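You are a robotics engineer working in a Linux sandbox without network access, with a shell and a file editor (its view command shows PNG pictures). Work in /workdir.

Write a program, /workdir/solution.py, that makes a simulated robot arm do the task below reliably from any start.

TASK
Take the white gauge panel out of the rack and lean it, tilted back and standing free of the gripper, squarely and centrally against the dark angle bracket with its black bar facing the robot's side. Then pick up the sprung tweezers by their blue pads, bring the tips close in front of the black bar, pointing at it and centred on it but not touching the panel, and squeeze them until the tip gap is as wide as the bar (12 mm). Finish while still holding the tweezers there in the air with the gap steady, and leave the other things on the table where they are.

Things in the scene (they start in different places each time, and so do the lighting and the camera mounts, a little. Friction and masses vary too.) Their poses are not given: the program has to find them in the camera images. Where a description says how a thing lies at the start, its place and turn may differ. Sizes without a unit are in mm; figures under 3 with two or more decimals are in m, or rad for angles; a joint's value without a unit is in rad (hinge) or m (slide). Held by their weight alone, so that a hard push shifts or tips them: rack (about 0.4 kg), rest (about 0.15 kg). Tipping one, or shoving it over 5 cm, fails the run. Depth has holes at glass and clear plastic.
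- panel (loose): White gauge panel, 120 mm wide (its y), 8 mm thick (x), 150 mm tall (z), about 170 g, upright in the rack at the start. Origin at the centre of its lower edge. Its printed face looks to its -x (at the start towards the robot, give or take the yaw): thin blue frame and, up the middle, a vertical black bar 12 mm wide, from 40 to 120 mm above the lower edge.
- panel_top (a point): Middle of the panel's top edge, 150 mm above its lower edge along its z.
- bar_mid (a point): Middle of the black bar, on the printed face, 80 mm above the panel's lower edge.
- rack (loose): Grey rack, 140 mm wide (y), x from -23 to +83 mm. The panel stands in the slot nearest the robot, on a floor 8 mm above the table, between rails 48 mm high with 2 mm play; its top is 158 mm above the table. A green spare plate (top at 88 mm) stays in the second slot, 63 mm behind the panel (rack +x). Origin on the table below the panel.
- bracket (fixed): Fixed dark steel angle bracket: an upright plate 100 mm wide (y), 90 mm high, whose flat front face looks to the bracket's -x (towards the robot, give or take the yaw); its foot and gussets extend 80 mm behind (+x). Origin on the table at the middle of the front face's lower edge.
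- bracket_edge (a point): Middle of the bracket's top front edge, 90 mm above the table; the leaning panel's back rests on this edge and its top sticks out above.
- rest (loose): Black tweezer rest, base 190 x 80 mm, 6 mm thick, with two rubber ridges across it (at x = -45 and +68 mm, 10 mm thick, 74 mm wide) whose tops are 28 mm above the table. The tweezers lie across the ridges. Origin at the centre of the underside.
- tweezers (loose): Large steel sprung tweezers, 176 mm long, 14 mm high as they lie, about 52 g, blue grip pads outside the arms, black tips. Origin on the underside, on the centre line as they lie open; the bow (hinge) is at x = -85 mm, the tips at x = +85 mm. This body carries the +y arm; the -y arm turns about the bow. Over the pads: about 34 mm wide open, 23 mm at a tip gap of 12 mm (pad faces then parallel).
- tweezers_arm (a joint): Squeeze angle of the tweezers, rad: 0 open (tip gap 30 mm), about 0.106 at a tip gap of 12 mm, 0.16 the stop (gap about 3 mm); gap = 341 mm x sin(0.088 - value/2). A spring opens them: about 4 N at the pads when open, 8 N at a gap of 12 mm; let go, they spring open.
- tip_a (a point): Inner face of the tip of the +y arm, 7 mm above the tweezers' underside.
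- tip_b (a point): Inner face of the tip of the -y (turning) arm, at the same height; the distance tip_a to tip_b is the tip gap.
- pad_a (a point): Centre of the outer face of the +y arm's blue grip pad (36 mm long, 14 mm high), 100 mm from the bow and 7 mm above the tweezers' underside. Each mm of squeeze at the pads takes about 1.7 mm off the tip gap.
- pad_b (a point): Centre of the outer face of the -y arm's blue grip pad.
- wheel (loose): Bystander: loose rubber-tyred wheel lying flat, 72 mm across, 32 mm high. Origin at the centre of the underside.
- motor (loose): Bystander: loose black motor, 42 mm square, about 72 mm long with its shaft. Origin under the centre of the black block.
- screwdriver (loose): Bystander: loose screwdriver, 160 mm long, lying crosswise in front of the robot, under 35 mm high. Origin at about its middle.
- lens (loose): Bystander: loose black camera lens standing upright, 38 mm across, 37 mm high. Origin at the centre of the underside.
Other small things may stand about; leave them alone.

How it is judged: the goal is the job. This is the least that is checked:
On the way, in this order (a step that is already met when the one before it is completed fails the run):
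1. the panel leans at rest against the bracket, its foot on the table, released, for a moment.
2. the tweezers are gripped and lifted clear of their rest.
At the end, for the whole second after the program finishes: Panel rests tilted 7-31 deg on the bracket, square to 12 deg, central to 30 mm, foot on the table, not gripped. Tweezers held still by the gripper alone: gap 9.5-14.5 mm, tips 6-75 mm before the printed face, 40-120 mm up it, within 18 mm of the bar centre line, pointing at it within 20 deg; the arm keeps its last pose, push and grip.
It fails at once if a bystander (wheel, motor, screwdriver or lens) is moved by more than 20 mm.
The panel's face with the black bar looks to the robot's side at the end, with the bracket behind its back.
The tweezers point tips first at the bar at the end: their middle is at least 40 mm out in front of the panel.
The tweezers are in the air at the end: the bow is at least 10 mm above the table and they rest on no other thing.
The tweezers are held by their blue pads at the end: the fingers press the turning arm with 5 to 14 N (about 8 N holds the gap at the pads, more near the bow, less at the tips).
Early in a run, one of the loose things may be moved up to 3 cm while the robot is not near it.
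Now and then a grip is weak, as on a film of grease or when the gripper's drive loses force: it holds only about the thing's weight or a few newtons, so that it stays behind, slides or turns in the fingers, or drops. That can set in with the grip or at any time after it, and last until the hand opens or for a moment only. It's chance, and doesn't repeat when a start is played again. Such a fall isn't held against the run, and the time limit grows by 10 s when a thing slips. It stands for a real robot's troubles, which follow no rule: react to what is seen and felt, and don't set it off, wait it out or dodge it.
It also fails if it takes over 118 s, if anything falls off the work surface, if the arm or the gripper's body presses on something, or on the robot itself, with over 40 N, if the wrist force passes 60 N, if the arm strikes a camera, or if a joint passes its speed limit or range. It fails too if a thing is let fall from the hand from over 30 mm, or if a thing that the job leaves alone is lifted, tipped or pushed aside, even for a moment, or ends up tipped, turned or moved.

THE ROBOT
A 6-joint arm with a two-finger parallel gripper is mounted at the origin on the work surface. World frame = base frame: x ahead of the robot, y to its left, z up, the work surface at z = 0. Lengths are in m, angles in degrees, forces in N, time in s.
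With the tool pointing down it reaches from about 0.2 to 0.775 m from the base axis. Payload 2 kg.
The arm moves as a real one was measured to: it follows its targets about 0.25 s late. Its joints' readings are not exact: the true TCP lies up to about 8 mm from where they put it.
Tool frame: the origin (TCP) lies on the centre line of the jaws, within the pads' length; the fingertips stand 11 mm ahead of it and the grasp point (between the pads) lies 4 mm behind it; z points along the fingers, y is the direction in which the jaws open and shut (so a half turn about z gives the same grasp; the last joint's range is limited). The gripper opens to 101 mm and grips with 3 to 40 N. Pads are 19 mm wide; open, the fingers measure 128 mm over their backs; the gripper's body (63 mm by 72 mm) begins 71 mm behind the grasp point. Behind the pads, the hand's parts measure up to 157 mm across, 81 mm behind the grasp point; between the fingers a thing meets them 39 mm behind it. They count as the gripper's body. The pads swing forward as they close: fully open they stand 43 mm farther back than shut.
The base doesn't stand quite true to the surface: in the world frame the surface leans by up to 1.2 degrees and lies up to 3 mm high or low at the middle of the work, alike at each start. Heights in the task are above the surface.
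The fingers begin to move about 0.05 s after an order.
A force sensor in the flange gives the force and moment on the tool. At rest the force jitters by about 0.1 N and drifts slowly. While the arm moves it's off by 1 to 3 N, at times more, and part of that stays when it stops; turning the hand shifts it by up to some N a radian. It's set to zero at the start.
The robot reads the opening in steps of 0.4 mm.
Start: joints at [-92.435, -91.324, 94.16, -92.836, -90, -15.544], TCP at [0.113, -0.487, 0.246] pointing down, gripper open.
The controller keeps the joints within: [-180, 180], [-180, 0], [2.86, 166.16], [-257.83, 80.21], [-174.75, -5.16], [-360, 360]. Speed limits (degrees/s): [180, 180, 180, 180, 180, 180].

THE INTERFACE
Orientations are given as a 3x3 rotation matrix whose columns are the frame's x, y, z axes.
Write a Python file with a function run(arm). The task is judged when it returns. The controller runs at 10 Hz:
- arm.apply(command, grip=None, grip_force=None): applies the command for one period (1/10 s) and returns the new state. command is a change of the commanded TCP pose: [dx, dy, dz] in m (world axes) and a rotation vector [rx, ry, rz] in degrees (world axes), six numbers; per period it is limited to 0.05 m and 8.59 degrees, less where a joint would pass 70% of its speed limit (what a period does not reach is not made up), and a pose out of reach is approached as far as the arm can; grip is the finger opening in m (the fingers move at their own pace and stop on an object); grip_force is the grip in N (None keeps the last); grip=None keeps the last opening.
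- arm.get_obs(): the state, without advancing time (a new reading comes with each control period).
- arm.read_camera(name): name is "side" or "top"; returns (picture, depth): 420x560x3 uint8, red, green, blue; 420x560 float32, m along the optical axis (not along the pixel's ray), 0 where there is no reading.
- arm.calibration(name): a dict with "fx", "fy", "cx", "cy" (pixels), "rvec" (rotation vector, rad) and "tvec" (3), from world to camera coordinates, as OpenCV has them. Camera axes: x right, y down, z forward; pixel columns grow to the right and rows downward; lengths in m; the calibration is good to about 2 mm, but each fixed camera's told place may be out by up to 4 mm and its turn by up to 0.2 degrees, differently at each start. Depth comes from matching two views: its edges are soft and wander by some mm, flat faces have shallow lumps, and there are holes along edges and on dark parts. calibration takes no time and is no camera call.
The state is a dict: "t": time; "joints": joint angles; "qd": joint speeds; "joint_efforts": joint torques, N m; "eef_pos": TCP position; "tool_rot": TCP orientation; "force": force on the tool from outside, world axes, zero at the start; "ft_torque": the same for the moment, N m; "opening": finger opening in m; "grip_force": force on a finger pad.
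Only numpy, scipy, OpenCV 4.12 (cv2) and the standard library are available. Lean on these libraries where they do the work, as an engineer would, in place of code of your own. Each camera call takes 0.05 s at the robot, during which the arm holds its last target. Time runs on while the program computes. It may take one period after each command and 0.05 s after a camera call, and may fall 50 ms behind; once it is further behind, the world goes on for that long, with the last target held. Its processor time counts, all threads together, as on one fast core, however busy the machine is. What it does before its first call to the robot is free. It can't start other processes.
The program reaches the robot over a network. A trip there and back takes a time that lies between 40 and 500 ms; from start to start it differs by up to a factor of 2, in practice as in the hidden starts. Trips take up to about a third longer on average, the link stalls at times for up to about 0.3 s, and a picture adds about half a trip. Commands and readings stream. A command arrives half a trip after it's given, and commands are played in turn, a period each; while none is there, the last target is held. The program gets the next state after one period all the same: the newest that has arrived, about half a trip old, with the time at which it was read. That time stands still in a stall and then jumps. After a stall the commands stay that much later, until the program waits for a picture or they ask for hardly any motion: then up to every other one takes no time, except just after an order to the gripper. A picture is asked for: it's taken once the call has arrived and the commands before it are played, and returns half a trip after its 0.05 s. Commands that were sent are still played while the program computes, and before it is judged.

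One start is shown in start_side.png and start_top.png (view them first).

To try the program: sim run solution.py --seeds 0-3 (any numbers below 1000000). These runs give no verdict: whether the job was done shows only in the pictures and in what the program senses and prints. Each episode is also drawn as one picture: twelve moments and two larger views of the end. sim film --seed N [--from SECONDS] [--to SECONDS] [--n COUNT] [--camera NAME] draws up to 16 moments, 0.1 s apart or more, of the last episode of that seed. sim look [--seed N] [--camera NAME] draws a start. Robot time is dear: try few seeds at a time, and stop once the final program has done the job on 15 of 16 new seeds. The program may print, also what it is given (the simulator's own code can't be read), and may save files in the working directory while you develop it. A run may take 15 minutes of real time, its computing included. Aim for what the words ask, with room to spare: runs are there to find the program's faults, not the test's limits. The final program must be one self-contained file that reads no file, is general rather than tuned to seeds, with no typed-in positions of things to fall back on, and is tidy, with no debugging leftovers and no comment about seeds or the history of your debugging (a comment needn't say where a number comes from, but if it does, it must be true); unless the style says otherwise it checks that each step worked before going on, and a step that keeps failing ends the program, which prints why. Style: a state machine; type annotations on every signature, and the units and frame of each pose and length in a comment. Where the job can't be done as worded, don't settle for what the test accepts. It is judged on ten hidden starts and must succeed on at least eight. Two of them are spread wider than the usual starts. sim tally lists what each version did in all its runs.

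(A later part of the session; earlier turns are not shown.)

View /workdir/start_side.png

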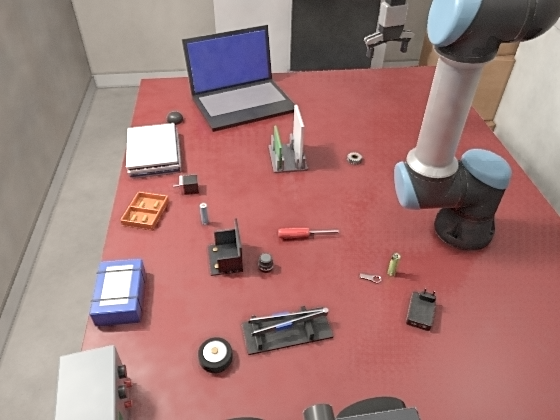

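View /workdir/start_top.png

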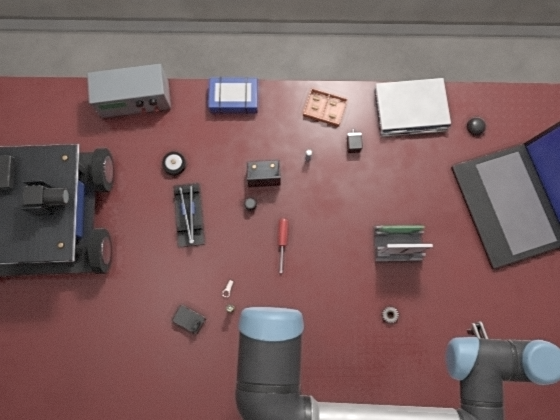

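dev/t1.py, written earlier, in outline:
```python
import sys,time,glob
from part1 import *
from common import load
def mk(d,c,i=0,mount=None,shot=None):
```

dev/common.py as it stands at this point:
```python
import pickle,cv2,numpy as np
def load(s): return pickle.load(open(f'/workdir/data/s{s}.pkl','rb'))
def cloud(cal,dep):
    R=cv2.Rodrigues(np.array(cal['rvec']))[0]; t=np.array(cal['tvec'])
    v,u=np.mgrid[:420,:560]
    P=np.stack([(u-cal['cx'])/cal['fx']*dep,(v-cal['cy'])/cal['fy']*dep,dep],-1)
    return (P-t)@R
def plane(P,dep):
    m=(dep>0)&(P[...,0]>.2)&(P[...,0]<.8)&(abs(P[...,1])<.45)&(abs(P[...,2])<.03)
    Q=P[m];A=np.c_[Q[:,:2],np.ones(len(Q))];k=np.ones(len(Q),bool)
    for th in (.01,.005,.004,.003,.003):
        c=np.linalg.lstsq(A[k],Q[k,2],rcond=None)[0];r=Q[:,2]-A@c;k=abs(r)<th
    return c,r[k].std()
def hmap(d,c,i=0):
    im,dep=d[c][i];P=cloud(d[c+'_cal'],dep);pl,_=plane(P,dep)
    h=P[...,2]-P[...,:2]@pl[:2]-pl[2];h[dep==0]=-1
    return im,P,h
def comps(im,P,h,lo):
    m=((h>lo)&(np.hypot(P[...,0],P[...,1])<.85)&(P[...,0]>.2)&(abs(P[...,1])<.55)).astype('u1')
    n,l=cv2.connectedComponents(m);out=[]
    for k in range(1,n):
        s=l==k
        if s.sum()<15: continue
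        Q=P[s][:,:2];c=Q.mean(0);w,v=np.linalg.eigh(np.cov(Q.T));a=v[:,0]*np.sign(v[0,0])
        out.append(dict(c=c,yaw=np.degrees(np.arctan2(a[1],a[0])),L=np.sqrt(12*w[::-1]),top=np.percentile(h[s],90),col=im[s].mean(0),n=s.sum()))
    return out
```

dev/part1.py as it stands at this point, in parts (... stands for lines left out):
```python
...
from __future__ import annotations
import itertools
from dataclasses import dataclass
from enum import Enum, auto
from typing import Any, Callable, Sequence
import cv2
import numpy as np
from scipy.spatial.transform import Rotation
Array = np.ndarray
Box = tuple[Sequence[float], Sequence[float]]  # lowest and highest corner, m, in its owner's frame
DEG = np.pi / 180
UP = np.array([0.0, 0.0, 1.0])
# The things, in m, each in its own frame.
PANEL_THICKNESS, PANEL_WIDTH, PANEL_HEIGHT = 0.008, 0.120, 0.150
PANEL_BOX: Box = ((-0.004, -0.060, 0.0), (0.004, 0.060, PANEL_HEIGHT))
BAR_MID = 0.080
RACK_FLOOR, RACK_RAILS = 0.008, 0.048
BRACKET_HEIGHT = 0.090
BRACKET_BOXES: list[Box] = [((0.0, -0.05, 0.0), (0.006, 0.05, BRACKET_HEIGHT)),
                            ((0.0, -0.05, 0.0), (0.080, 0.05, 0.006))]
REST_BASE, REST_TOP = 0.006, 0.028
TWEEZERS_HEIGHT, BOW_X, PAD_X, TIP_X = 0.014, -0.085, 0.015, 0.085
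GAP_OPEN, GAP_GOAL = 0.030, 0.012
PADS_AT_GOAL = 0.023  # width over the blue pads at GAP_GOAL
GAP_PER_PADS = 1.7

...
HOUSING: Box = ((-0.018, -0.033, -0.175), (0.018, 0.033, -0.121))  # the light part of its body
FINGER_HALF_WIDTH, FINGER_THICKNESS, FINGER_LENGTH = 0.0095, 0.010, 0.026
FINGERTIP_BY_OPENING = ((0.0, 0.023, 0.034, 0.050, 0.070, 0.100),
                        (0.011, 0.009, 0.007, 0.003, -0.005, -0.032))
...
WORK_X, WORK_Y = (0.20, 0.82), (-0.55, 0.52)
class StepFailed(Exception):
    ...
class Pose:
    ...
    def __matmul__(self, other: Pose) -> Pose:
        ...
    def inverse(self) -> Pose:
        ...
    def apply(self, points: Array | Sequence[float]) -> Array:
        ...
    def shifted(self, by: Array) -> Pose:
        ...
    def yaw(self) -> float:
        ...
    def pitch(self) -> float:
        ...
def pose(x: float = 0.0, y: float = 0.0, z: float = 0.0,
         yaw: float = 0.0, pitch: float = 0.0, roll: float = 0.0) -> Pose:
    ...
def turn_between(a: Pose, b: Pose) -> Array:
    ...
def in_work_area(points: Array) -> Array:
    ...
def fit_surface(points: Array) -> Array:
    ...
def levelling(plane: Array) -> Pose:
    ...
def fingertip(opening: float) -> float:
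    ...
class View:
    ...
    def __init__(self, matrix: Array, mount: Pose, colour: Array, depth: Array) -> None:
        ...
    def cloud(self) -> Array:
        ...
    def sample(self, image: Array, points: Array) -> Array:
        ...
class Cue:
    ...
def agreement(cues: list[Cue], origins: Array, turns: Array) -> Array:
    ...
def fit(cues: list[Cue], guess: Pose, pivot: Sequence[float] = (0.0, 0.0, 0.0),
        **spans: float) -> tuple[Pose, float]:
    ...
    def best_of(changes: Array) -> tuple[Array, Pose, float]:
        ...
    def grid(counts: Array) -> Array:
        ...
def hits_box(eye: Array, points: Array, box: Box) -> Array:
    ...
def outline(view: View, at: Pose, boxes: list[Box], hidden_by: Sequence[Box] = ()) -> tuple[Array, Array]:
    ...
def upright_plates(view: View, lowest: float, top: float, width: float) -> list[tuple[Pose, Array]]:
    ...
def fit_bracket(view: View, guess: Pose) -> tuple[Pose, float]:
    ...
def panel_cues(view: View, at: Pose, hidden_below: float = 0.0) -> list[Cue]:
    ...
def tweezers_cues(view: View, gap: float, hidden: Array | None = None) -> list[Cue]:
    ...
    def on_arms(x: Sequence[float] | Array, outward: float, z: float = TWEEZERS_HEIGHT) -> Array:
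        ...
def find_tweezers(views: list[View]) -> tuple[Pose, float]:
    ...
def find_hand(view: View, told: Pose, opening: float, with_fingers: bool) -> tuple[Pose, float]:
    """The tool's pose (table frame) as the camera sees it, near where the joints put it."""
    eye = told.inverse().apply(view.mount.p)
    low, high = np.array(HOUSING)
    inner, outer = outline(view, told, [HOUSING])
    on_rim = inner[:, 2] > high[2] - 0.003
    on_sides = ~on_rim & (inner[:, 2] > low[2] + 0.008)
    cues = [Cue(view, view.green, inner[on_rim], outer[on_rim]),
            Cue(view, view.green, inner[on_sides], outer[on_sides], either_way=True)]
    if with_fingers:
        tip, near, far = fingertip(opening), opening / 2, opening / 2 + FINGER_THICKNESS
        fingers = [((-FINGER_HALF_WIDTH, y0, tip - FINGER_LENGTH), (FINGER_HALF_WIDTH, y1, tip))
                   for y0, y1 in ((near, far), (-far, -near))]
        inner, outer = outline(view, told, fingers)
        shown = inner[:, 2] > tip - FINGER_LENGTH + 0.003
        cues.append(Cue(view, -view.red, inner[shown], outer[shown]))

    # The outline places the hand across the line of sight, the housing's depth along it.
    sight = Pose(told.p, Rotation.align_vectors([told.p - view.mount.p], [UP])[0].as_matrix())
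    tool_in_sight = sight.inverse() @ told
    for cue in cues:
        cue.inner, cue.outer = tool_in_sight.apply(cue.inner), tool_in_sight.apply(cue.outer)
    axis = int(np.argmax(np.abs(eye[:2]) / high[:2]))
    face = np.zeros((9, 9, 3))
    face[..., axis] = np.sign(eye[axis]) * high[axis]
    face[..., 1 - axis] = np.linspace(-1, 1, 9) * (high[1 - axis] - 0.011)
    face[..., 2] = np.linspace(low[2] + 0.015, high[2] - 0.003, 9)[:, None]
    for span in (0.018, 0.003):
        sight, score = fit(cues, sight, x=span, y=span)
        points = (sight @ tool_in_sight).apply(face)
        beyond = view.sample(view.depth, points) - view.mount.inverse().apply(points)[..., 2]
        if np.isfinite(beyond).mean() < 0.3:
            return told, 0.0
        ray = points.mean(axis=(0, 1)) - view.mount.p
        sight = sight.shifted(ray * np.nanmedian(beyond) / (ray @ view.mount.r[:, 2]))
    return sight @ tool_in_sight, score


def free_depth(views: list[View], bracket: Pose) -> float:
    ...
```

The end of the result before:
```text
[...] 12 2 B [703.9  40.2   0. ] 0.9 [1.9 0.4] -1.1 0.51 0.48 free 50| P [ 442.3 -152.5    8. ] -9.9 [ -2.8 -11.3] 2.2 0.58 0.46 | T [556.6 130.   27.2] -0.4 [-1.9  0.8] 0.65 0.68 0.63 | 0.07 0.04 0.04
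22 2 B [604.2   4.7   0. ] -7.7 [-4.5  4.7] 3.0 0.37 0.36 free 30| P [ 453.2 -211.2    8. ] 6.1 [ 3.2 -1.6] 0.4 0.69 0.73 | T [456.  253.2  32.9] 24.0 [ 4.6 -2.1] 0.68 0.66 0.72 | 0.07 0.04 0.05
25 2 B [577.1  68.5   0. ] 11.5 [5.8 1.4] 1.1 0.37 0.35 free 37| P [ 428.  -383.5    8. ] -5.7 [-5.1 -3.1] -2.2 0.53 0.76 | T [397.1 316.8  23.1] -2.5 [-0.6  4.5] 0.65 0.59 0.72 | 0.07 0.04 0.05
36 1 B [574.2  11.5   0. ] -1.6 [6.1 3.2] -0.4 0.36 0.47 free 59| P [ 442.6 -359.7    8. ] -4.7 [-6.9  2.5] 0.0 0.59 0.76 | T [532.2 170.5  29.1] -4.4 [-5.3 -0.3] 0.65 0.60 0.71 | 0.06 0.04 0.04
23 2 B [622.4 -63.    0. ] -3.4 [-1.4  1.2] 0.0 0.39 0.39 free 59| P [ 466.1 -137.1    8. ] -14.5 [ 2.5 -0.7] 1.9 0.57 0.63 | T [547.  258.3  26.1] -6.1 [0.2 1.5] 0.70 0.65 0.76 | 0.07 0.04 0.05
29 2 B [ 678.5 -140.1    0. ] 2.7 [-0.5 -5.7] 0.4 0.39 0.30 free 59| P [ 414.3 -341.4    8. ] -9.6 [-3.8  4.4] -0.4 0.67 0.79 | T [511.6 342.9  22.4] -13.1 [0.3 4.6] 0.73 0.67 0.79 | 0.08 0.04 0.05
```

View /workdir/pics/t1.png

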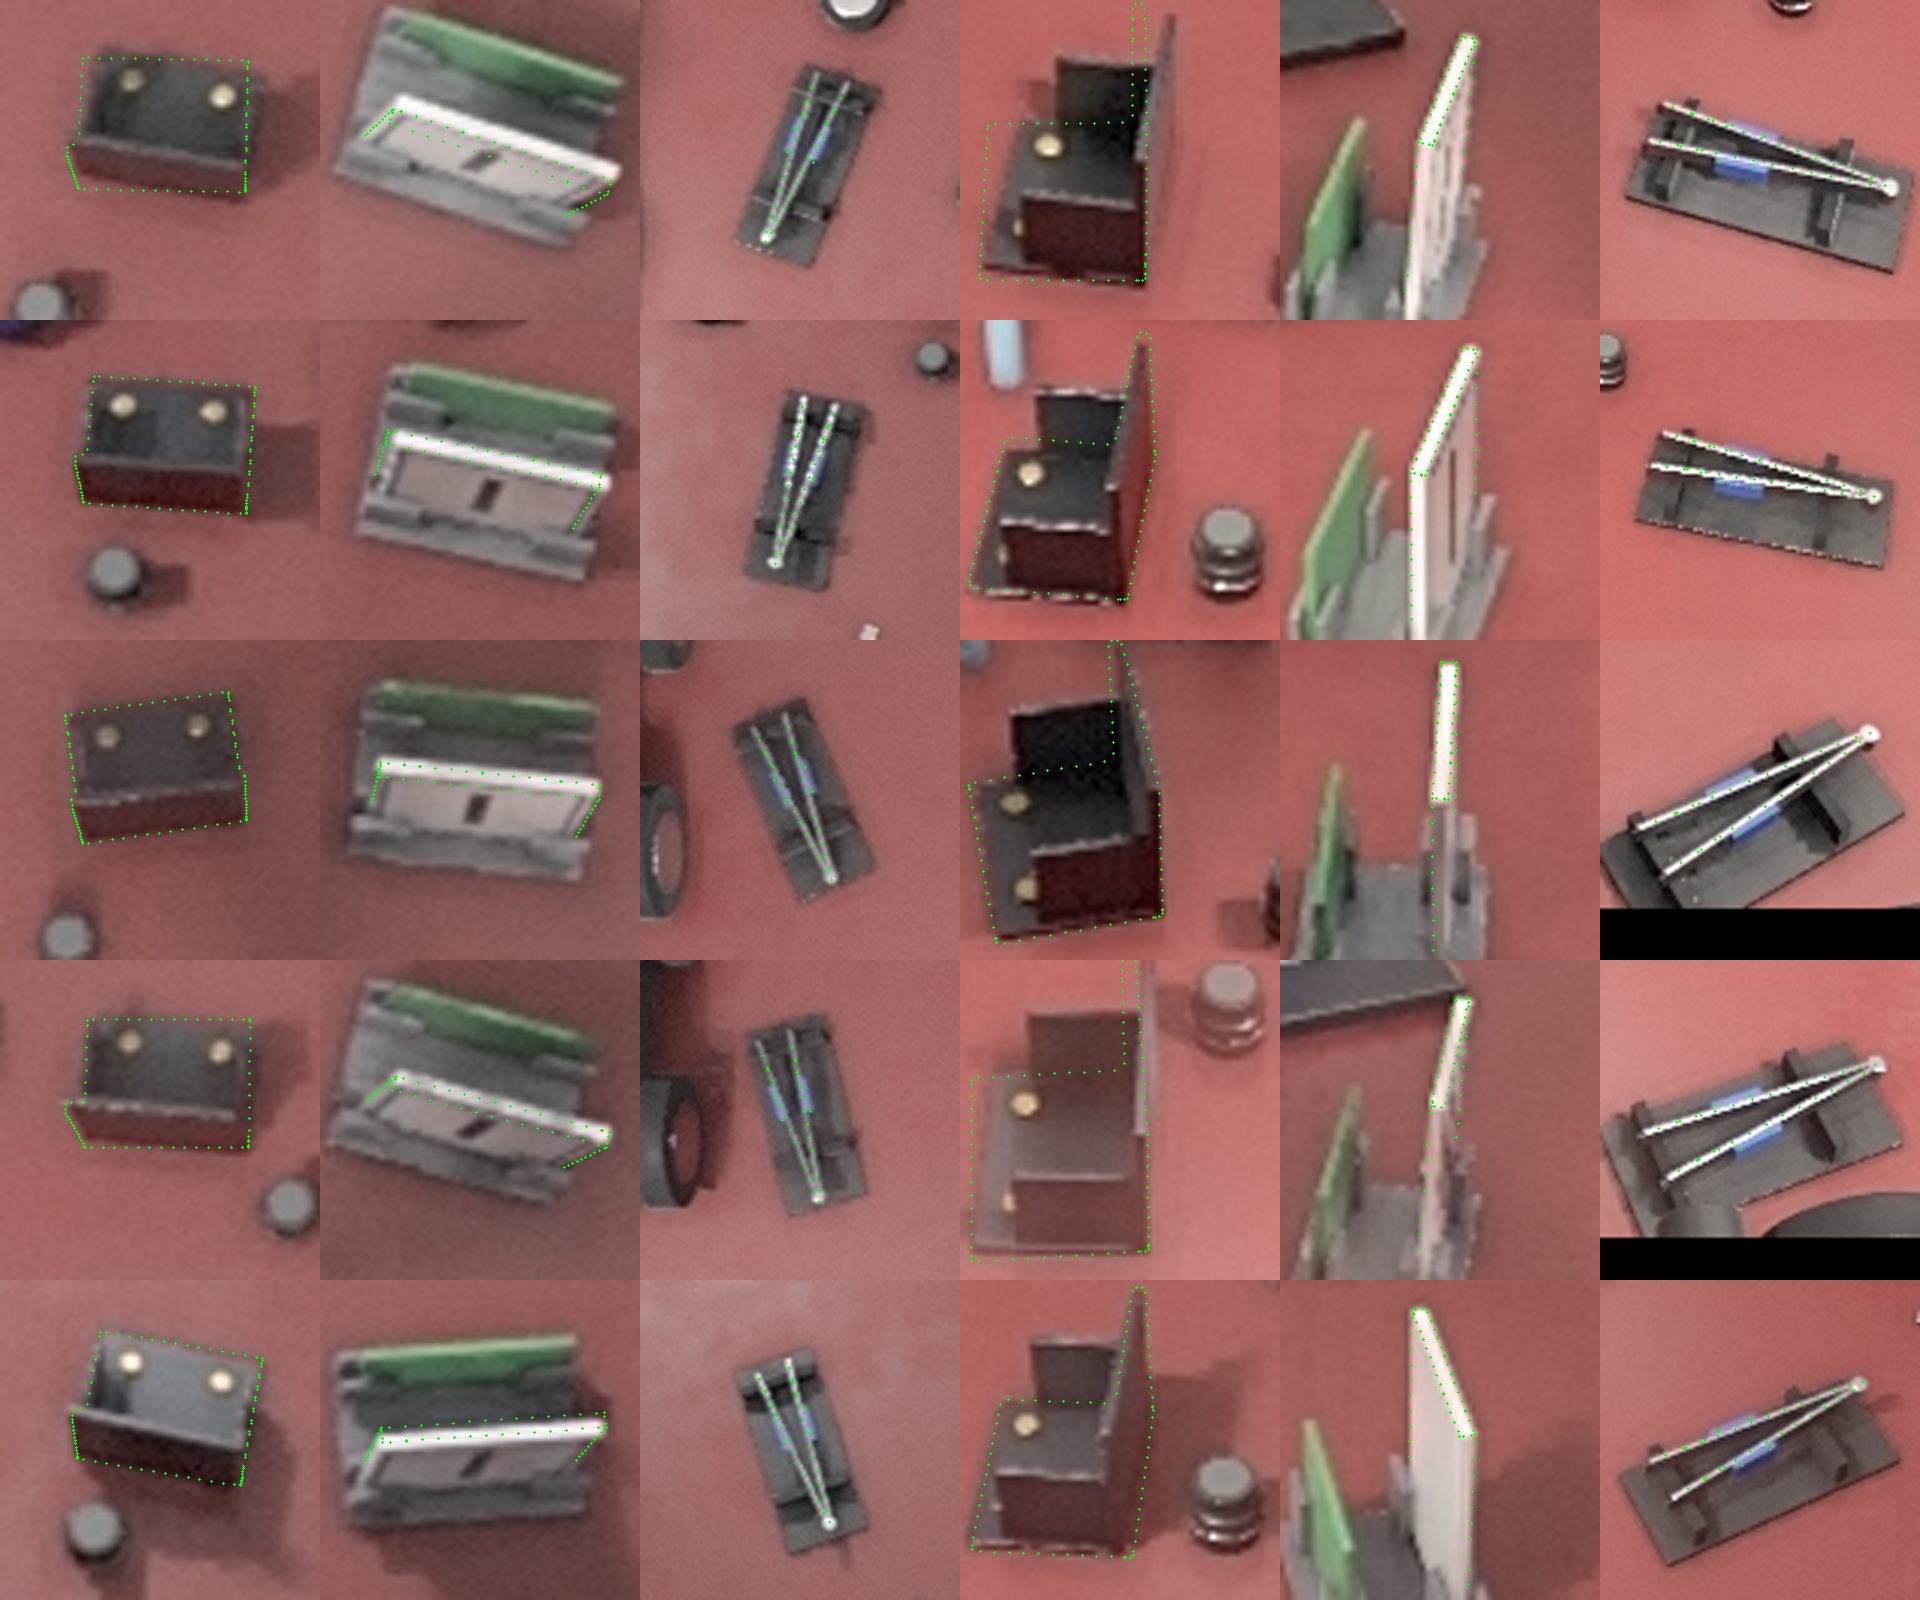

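```bash
cd /workdir; cat > dev/t2.py <<'E'
from t1 import *
import part1
seeds=[*range(12),12,22,25,36,23,29]
D=[]
for s in seeds:
    d=load(s);T,S=mk(d,'top'),mk(d,'side')
    cands=[p for v in (T,S) for p,c in upright_plates(v,.06,.09,.1) if c[1]<c[0]+5 and c[1]<130]
    D.append((T,S,max((fit_bracket(T,c) for c in cands),key=lambda e:e[1])[0]))
def boxes(q):
    t,L,ft,gl,gh,gy,w=q
    return [((0,-.05,0),(t,.05,.09)),((0,-w,0),(L,w,ft)),((0,gy-.004,0),(gl,gy,gh)),((0,-gy,0),(gl,-gy+.004,gh))]
def f(v,g,B,sp):
    o=outline(v,g,B);return fit([Cue(v,-v.red,*o),Cue(v,v.green-v.red,*o)],g,**sp)
q=np.array([.006,.08,.006,.06,.05,.05,.05])
P=[(f(T,b,boxes(q),dict(x=.006,y=.006,yaw=.05))[0],f(S,b,boxes(q),dict(x=.015,y=.015,yaw=.05))[0]) for T,S,b in D]
def tot(q):
    sp=dict(x=.003,y=.003,yaw=.05)
    return np.mean([f(T,a,boxes(q),sp)[1]+f(S,b,boxes(q),sp)[1] for (T,S,_),(a,b) in zip(D,P)])/2
best=tot(q)
for st in (.004,.002,.002,.001):
  for i in range(7):
    for sg in (1,-1):
        r=q.copy();r[i]+=sg*st;c=tot(r)
        if c>best: best,q=c,r;break
  print(q*1e3,best)
ims=[]
for s,(T,S,b) in zip(seeds,D):
    a,sa=f(T,b,boxes(q),dict(x=.006,y=.006,yaw=.05));c,sc=f(S,a,boxes(q),dict(x=.015,y=.015,yaw=.05))
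    print(s,(c.p-a.p)*1e3,round((c.yaw-a.yaw)/DEG,1),round(sa,2),round(sc,2))
    ims.append(draw(S,[c.apply(np.mean(outline(S,c,boxes(q)),0))],c.apply([.02,0,.04]),32))
cv2.imwrite('pics/t1.png',np.vstack([np.hstack(ims[i*6:i*6+6]) for i in range(3)]))
E
python3 dev/t2.py
cat > dev/t3.py <<'E'
from t1 import *
d=pickle.load(open('data/ex1.pkl','rb')) if (pickle:=__import__('pickle')) else 0
S0=mk(d,'side');L=levelling((S0.pl+mk(d,'top').pl)/2);ims=[]
for s in d['shots']:
    v=View(S0.matrix,S0.mount,*s['side']);v.rgb=s['side'][0];o=s['obs'];told=L@Pose(o['eef_pos'],o['tool_rot'])
    h,sc=find_hand(v,told,o['opening'],False);h2,sc2=find_hand(v,told,o['opening'],True)
    w=o['opening'];tip=fingertip(w)
    F=[((-.0095,a,tip-.026),(.0095,b,tip)) for a,b in ((w/2,w/2+.01),(-w/2-.01,-w/2))]
    ff,sf=fit([Cue(v,-v.red,*outline(v,h,F))],h,y=.003,z=.006) 
    print(round(w*1e3),(h.p-told.p)*1e3,round(sc,2),(h2.p-told.p)*1e3,round(sc2,2),h.inverse().apply(ff.p)*1e3)
    ims.append(draw(v,[h.apply(np.mean(outline(v,h,B),0)) for B in ([HOUSING],F)],h.apply([0,0,-.08]),48,5))
cv2.imwrite('pics/t3.png',np.vstack([np.hstack(ims[:4]),np.hstack(ims[4:])]))
E
python3 dev/t3.py
```

View /workdir/pics/t1.png

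View /workdir/pics/t3.png

```text
[ 6. 80. 10. 60. 50. 50. 50.] 0.3766415137797594
[ 6. 78. 12. 60. 50. 50. 50.] 0.3772407494899299
[ 6. 78. 14. 60. 50. 50. 50.] 0.37735759446190464
[ 6. 78. 13. 60. 49. 50. 50.] 0.3774553880923324
0 [-4.6 -1.7  0. ] 0.8 0.37 0.44
1 [ 4.3 -7.   0. ] 1.1 0.39 0.47
2 [1.  7.1 0. ] 0.4 0.34 0.46
3 [0.2 4.5 0. ] 3.4 0.32 0.42
4 [5.3 3.6 0. ] 1.5 0.34 0.37
5 [ 0.3 -0.8  0. ] 1.1 0.36 0.46
6 [3.3 6.5 0. ] 0.4 0.33 0.47
7 [-1.5  3.6  0. ] 2.6 0.32 0.43
8 [-1.6 -1.8  0. ] -2.3 0.35 0.39
9 [-4.5  2.3  0. ] 0.4 0.38 0.45
10 [-0.   4.9  0. ] 1.5 0.36 0.35
11 [ 9.8 -1.2  0. ] -1.1 0.39 0.42
12 [2.2 1.5 0. ] -0.8 0.38 0.39
22 [-1.6  5.3  0. ] 1.5 0.32 0.36
25 [4.5 3.  0. ] 0.4 0.29 0.4
36 [2.2 3.6 0. ] 3.4 0.29 0.45
23 [-0.2  3.   0. ] -0.4 0.29 0.42
29 [-1.5  0.8  0. ] 3.0 0.29 0.32
50 [-0.4  3.8 -0.6] 0.64 [-1.2  3.6 -1.3] 0.59 [0.  1.1 4.5]
0 [-0.4  3.8 -0.6] 0.64 [-0.2  3.9 -2.6] 0.58 [0.  0.  4.1]
23 [-0.3  4.7 -0.1] 0.64 [-0.7  4.4 -0.7] 0.6 [-0.   0.8  4.1]
34 [-0.5  3.4 -0.8] 0.64 [-0.8  3.3 -1.4] 0.6 [0.  1.5 4.9]
70 [-0.4  3.8 -0.6] 0.64 [-0.7  3.8 -1.5] 0.6 [-0.   0.4  4.1]
100 [-0.4  3.7 -0.6] 0.64 [-0.7  3.6 -1.6] 0.6 [0.  0.4 5.3]
50 [-9.8  5.1  2.9] 0.44 [-3.1  5.3  1.1] 0.4 [-0.  -1.1  4.9]
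0 [-9.9  4.6  2.4] 0.44 [-3.1  5.   0.8] 0.45 [ 0.   1.5 10.1]
```

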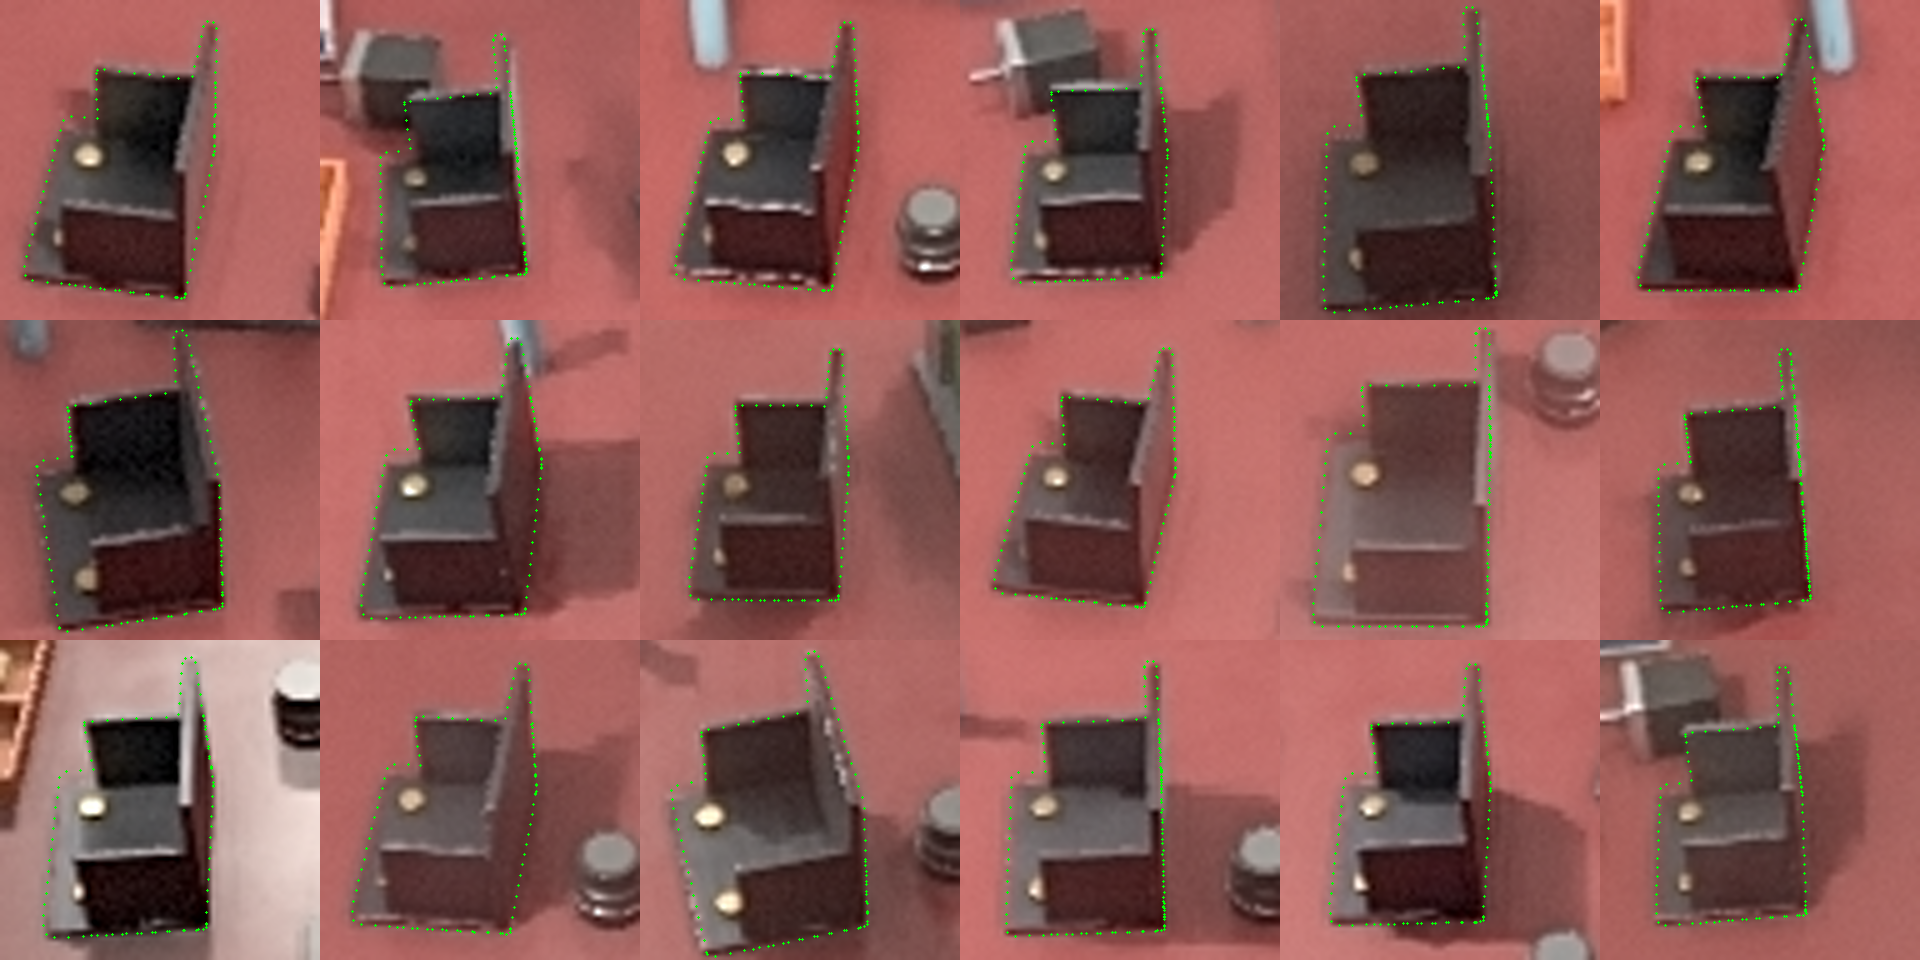

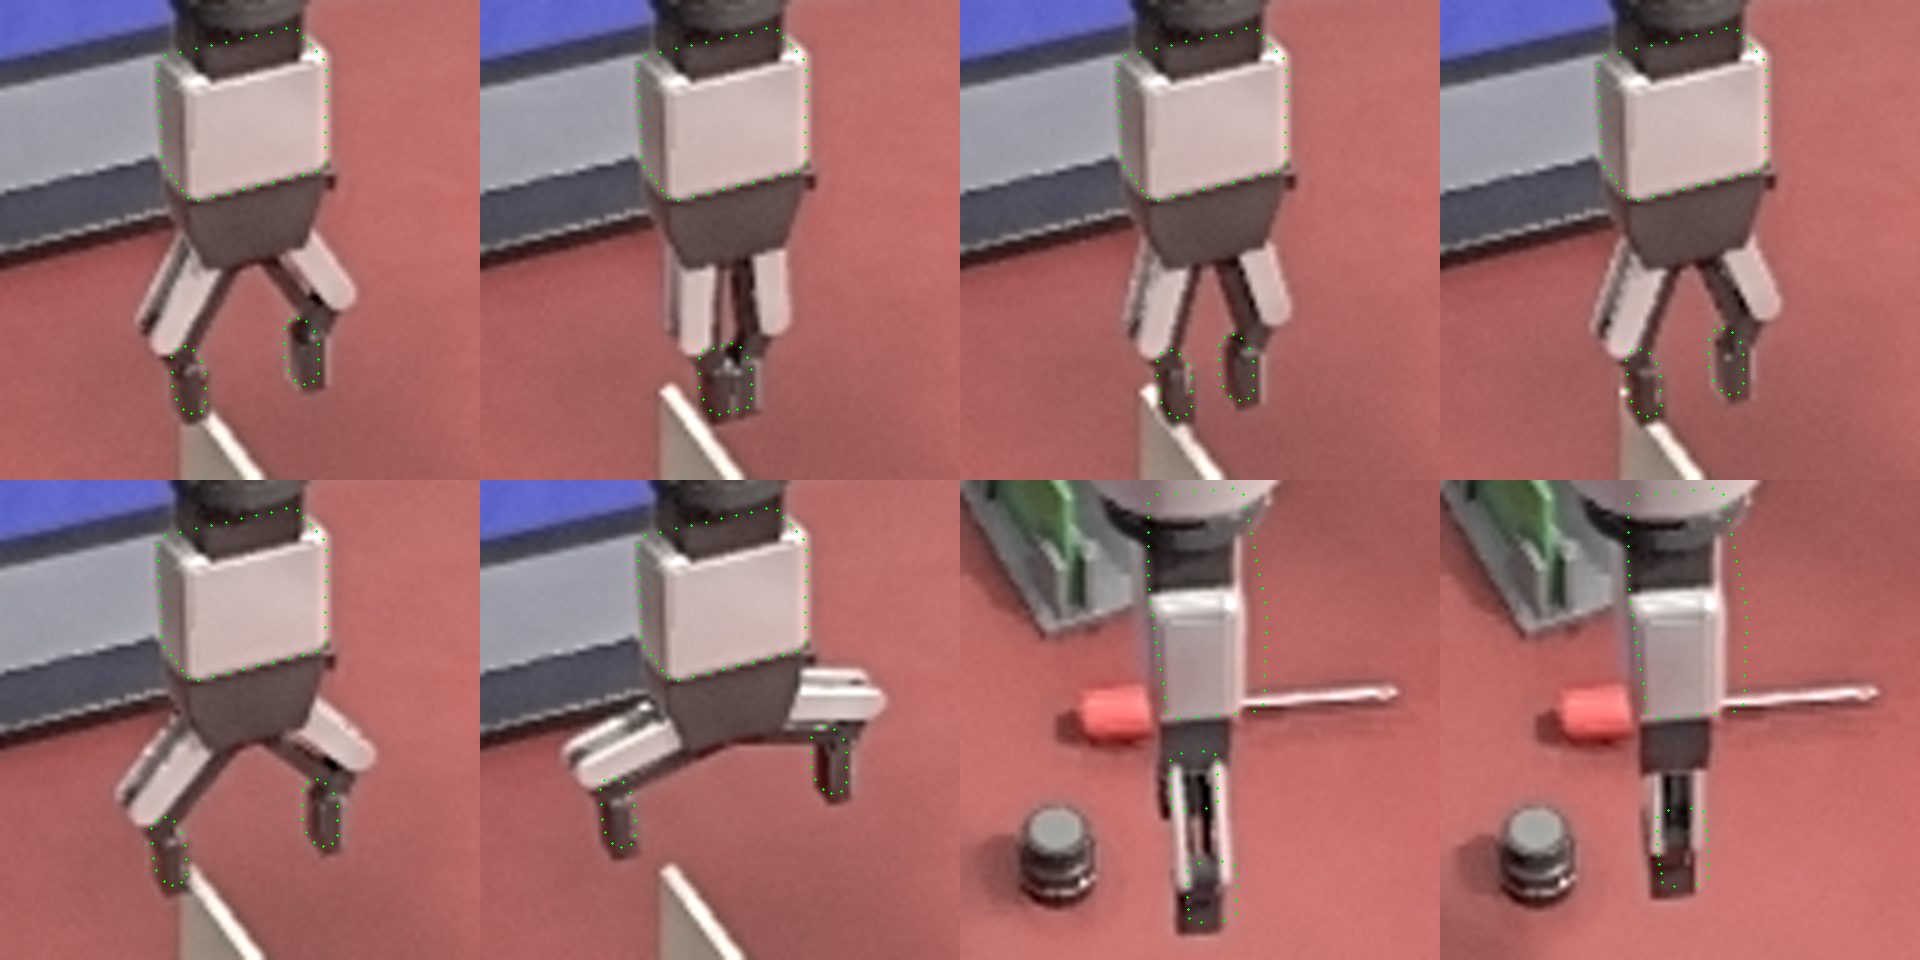

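```bash
cd /workdir; python3 - <<'E'
s=open('dev/part1.py').read()
s=s.replace("""                            ((0.0, -0.05, 0.0), (0.080, 0.05, 0.006))]""","""                            ((0.0, -0.05, 0.0), (0.080, 0.05, 0.008)),
                            ((0.0, -0.05, 0.0), (0.060, -0.046, 0.050)),
                            ((0.0, 0.046, 0.0), (0.060, 0.05, 0.050))]  # plate, foot, gussets""")
s=s.replace("on_sides = ~on_rim & (inner[:, 2] > low[2] + 0.008)","on_sides = ~on_rim & (inner[:, 2] > low[2] + 0.003)")
s=s.replace("np.linspace(low[2] + 0.015, high[2] - 0.003, 9)","np.linspace(low[2], high[2], 9)")
open('dev/part1.py','w').write(s)
E
cat > dev/t4.py <<'E'
from t1 import *
import pickle,part1
d=pickle.load(open('data/ex1.pkl','rb'))
S0=mk(d,'side');L=levelling((S0.pl+mk(d,'top').pl)/2);D=[]
for s in d['shots']:
    v=View(S0.matrix,S0.mount,*s['side']);v.rgb=s['side'][0];o=s['obs'];D.append((v,L@Pose(o['eef_pos'],o['tool_rot']),o['opening']))
def tot(q,pr=False):
    part1.HOUSING=((-q[0],-q[1],q[2]-.035),(q[0],q[1],q[2]));part1.FINGER_THICKNESS=q[3];part1.FINGER_HALF_WIDTH=q[4]
    r=[find_hand(v,t,w,True) for v,t,w in D]
    if pr:
        for (v,t,w),(h,sc) in zip(D,r): h2,s2=find_hand(v,t,w,False);print(round(w*1e3),(h.p-t.p)*1e3,round(sc,2),(h2.p-t.p)*1e3,round(s2,2))
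    return np.average([x[1] for x in r],weights=[1]*6+[3]*2)
q=np.array([.016,.033,-.1255,.01,.0095]);best=tot(q)
for st in (.002,.001,.001,.0005):
  for i in range(5):
    for sg in (1,-1):
        r=q.copy();r[i]+=sg*st;c=tot(r)
        if c>best: best,q=c,r;break
  print(q*1e3,best)
tot(q,True)
E
python3 dev/t4.py
```

```text
[  14.    35.  -127.5   12.     9.5] 0.6201367692814933
[  14.    35.  -126.5   12.    10.5] 0.6273602975739373
[  14.    35.  -125.5   11.    10.5] 0.6299129923184713
[  14.    34.5 -125.5   11.    10.5] 0.6300054275327258
50 [-0.9  7.8 -4.1] 0.64 [-0.9  7.6 -5. ] 0.67
0 [-0.5  8.1 -3.8] 0.65 [-0.9  7.5 -5.1] 0.67
23 [-0.8  8.4 -3.7] 0.66 [-0.4  8.6 -3.9] 0.67
34 [-1.   7.3 -4.4] 0.64 [-0.9  7.2 -5.3] 0.66
70 [-0.9  7.7 -4.6] 0.65 [-0.9  7.6 -5. ] 0.67
100 [-0.4  8.3 -4.1] 0.66 [-0.9  8.  -4.4] 0.67
50 [-5.7  4.5 -2.3] 0.61 [-6.1  4.4 -1.5] 0.6
0 [-5.4  4.  -2.2] 0.61 [-6.2  3.9 -2. ] 0.59
```

```bash
cd /workdir; cat > dev/ex2.py <<'E'
import sys;sys.path.insert(0,'/workdir/dev')
from common import *
from scipy.spatial.transform import Rotation as Ro
def run(arm):
    d={c+'_cal':arm.calibration(c) for c in('side','top')}
    d['top']=[arm.read_camera('top')];d['side']=[arm.read_camera('side')]
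    o=arm.get_obs();p=o['eef_pos'].copy();R=o['tool_rot'].copy();log=[];shots=[]
    def step(p1,R1,g=None):
        nonlocal p,R
        o=arm.apply(np.r_[p1-p,Ro.from_matrix(R1@R.T).as_rotvec(degrees=True)],g,20);p=p1;R=R1;log.append((p,R,g,o));return o
    def move(p1,R1,T,g=None):
        p0,R0=p,R;rv=Ro.from_matrix(R1@R.T).as_rotvec();n=int(T*10)
        for i in range(1,n+1):
            s=.5-.5*np.cos(np.pi*i/n);step(p0+s*(p1-p0),Ro.from_rotvec(s*rv).as_matrix()@R0,g)
    def hold(n,g=None):
        for i in range(n):o=step(p,R,g)
        return o
    def shot():
        shots.append(dict(side=arm.read_camera('side'),obs=step(p,R)))
    def down(yaw):
        a=np.radians(yaw);y=-np.array([np.cos(a),np.sin(a),0]);z=np.array([0,0,-1.]);return np.c_[np.cross(y,z),y,z]
    c=np.r_[.47,-.15]
    move(np.r_[c,.24],down(0),2.5,.05)
    move(np.r_[c,.1],down(0),1.5);hold(8);shot()
    for y in (25,60,90,115): move(p,down(y),1);hold(8);shot()
    move(np.r_[c,.022],down(90),1.5,0);f0=hold(10)['force']
    for i in range(60):
        o=step(p-[0,0,.0004],R);print(round(p[2]*1e3,1),round(o['eef_pos'][2]*1e3,2),(o['force']-f0).round(1))
        if (o['force']-f0)[2]>3:break
    z=o['eef_pos'][2];d['touch']=o
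    for i in range(10):
        o=step(np.r_[c,z],R);print('b',round(p[2]*1e3,1),round(o['eef_pos'][2]*1e3,2),(o['force']-f0).round(1))
    shot()
    d['log']=log;d['shots']=shots
    pickle.dump(d,open('/workdir/data/ex.pkl','wb'))
E
sim run dev/ex2.py --seeds 0 | tail -32; cp data/ex.pkl data/ex2_0.pkl; sim run dev/ex2.py --seeds 10 | grep -A1 -E 'seed'; cp data/ex.pkl data/ex2_10.pkl
cat > dev/t5.py <<'E'
from t1 import *
import pickle,part1
for q in ([.014,.0345,-.1255,.011,.010],[.017,.0335,-.1255,.011,.010]):
  part1.HOUSING=((-q[0],-q[1],q[2]-.035),(q[0],q[1],q[2]));part1.FINGER_THICKNESS=q[3];part1.FINGER_HALF_WIDTH=q[4]
  for f in ('ex2_0','ex2_10'):
    d=pickle.load(open(f'data/{f}.pkl','rb'))
    S0=mk(d,'side');L=levelling((S0.pl+mk(d,'top').pl)/2)
    print('touch says dz',11-L.apply(d['touch']['eef_pos'])[2]*1e3)
    for s in d['shots']:
        v=View(S0.matrix,S0.mount,*s['side']);o=s['obs'];t=L@Pose(o['eef_pos'],o['tool_rot']);w=o['opening']
        h,sc=find_hand(v,t,w,True);h2,s2=find_hand(v,t,w,False);print(round(t.yaw/DEG),(h.p-t.p)*1e3,round(sc,2),(h2.p-t.p)*1e3,round(s2,2))
E
python3 dev/t5.py
```

```text
    21.6 22.11 [0.1 0.1 0.1]
    21.2 22.1 [-0.1 -0.2  0.2]
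    20.8 22.04 [-0.2  0.3  0.4]
    20.4 22.01 [-0.1  0.2  0.6]
    20.0 22.0 [-0.1  0.5  0.3]
    19.6 22.0 [-0.1  0.3  0.6]
    19.2 22.0 [-0.1  0.1  0.3]
    18.8 21.95 [-0.2  0.4  0.6]
    18.4 21.65 [0.3 0.7 0.6]
    18.0 21.29 [0.1 0.5 0.9]
    17.6 20.93 [-0.1  0.4  0.6]
    17.2 20.52 [-0.2  0.4  0.2]
    16.8 20.52 [-0.2  0.4  0.2]
    16.4 19.69 [-0.1  0.8  0.5]
    16.0 19.52 [-0.1  0.7  0.4]
    15.6 19.13 [0.2 0.5 0.3]
    15.2 18.48 [ 0.  -0.2  0.1]
    14.8 18.16 [0.3 0.1 0.2]
    14.4 17.81 [0.8 0.9 0.2]
    14.0 17.44 [ 0.  -0.1  0.1]
    13.6 17.18 [ 0.  -0.2  0.4]
    13.2 16.91 [ 0.2 -0.1  0.5]
    12.8 16.29 [-0.2  0.1  0.4]
    12.4 15.89 [0.1 0.2 0.3]
    12.0 15.56 [-0.1  0.5  0.2]
    11.6 15.09 [0.5 0.1 0.4]
    11.2 14.72 [-1.  -0.   3.1]
    b 14.7 14.62 [-4.   1.3 10. ]
    b 14.7 14.51 [-7.4  3.4 19. ]
    b 14.7 14.39 [-13.5   6.2  31.5]
seed 0 drawn, picture: /workdir/pics/film_20_0.png
1 run
seed 10: ran (24.72 s)
  peaks (forces smoothed over 0.04 s; joint_speed as a share of its limit): {'wrist_N': 53.12, 'joint_speed': 0.27}
--
seed 10 drawn, picture: /workdir/pics/film_21_10.png
1 run
Traceback (most recent call last):
  File "/workdir/dev/t5.py", line 8, in <module>
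    print('touch says dz',11-L.apply(d['touch']['eef_pos'])[2]*1e3)
                                     ~^^^^^^^^^
KeyError: 'touch'
```

```bash
cd /workdir; sed -i 's/range(60)/range(150)/; s/,\.0004\],R);print.*/,.0001],R)/; s/np.r_\[c,.022\]/np.r_[c,.020]/; s/>3:break/>2.5:break/' dev/ex2.py
sim run dev/ex2.py --seeds 0 | grep -E 'seed|peak'; cp data/ex.pkl data/ex2_0.pkl; sim run dev/ex2.py --seeds 10 | grep -E 'seed|peak'; cp data/ex.pkl data/ex2_10.pkl;python3 dev/t5.py
```

```text
seed 0: ran (31.12 s)
  peaks (forces smoothed over 0.04 s; joint_speed as a share of its limit): {'wrist_N': 20.77, 'joint_speed': 0.27}
seed 0 drawn, picture: /workdir/pics/film_22_0.png
seed 10: ran (28.26 s)
  peaks (forces smoothed over 0.04 s; joint_speed as a share of its limit): {'wrist_N': 13.43, 'joint_speed': 0.27}
seed 10 drawn, picture: /workdir/pics/film_23_10.png
touch says dz -5.669217280395674
-90 [-3.5  6.4 -3. ] 0.65 [-3.5  6.4 -3. ] 0.69
-65 [-2.9  8.1 -1.3] 0.64 [-2.1  8.2 -1.5] 0.63
-30 [-3.5  9.1 -0.9] 0.64 [-4.   8.2 -1.6] 0.64
0 [-4.6  4.9 -1.9] 0.66 [-5.   4.9 -2. ] 0.65
25 [-1.8  8.6 -1.2] 0.61 [-0.9  6.2 -3. ] 0.61
0 [-4.7  5.7 -3.6] 0.56 [-5.1  5.4  0.4] 0.6
touch says dz -7.71079207652264
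-90 [-3.8 10.1 -4.9] 0.51 [-4.2 10.1 -5. ] 0.59
-65 [-1.8 12.2 -4.4] 0.51 [-1.1 12.8 -3.3] 0.55
-30 [-0.7 14.3 -2.7] 0.44 [-1.3 13.4 -3.4] 0.41
0 [-4.5  8.5 -4.7] 0.47 [-8.4  8.3 -4.9] 0.5
25 [-1.5 13.4 -3. ] 0.49 [-0.9 12.2 -3.7] 0.49
0 [-5.6  7.9 -6.2] 0.42 [-6.2  8.5 -3. ] 0.51
touch says dz -5.669217280395674
-90 [-3.6  3.3 -3.7] 0.65 [-4.   3.5 -3.2] 0.69
-65 [-2.2  5.1 -2.2] 0.64 [-1.8  5.3 -2. ] 0.65
-30 [-2.5  6.  -2.1] 0.65 [-2.5  6.  -2.1] 0.66
0 [-4.9  5.3 -1.7] 0.58 [-6.6  5.1 -1.3] 0.57
25 [-2.8  3.3 -3.9] 0.65 [-2.2  2.2 -4.1] 0.65
0 [-5.8  6.3 -2.9] 0.51 [-6.6  6.3 -2.2] 0.54
touch says dz -7.71079207652264
-90 [-4.   7.2 -5. ] 0.53 [-4.4  7.  -5.2] 0.62
-65 [-1.7  9.2 -4.9] 0.5 [-1.   9.2 -4.2] 0.55
-30 [ 0.1  7.7 -6.8] 0.48 [ 0.5  7.5 -7.3] 0.47
0 [-5.5  9.6 -4.6] 0.4 [-8.5  9.3 -2.4] 0.53
25 [-2.3  7.8 -6. ] 0.52 [-2.   7.6 -5.6] 0.53
0 [-3.1  8.5 -7.5] 0.4 [-3.4  8.7 -4. ] 0.4
```

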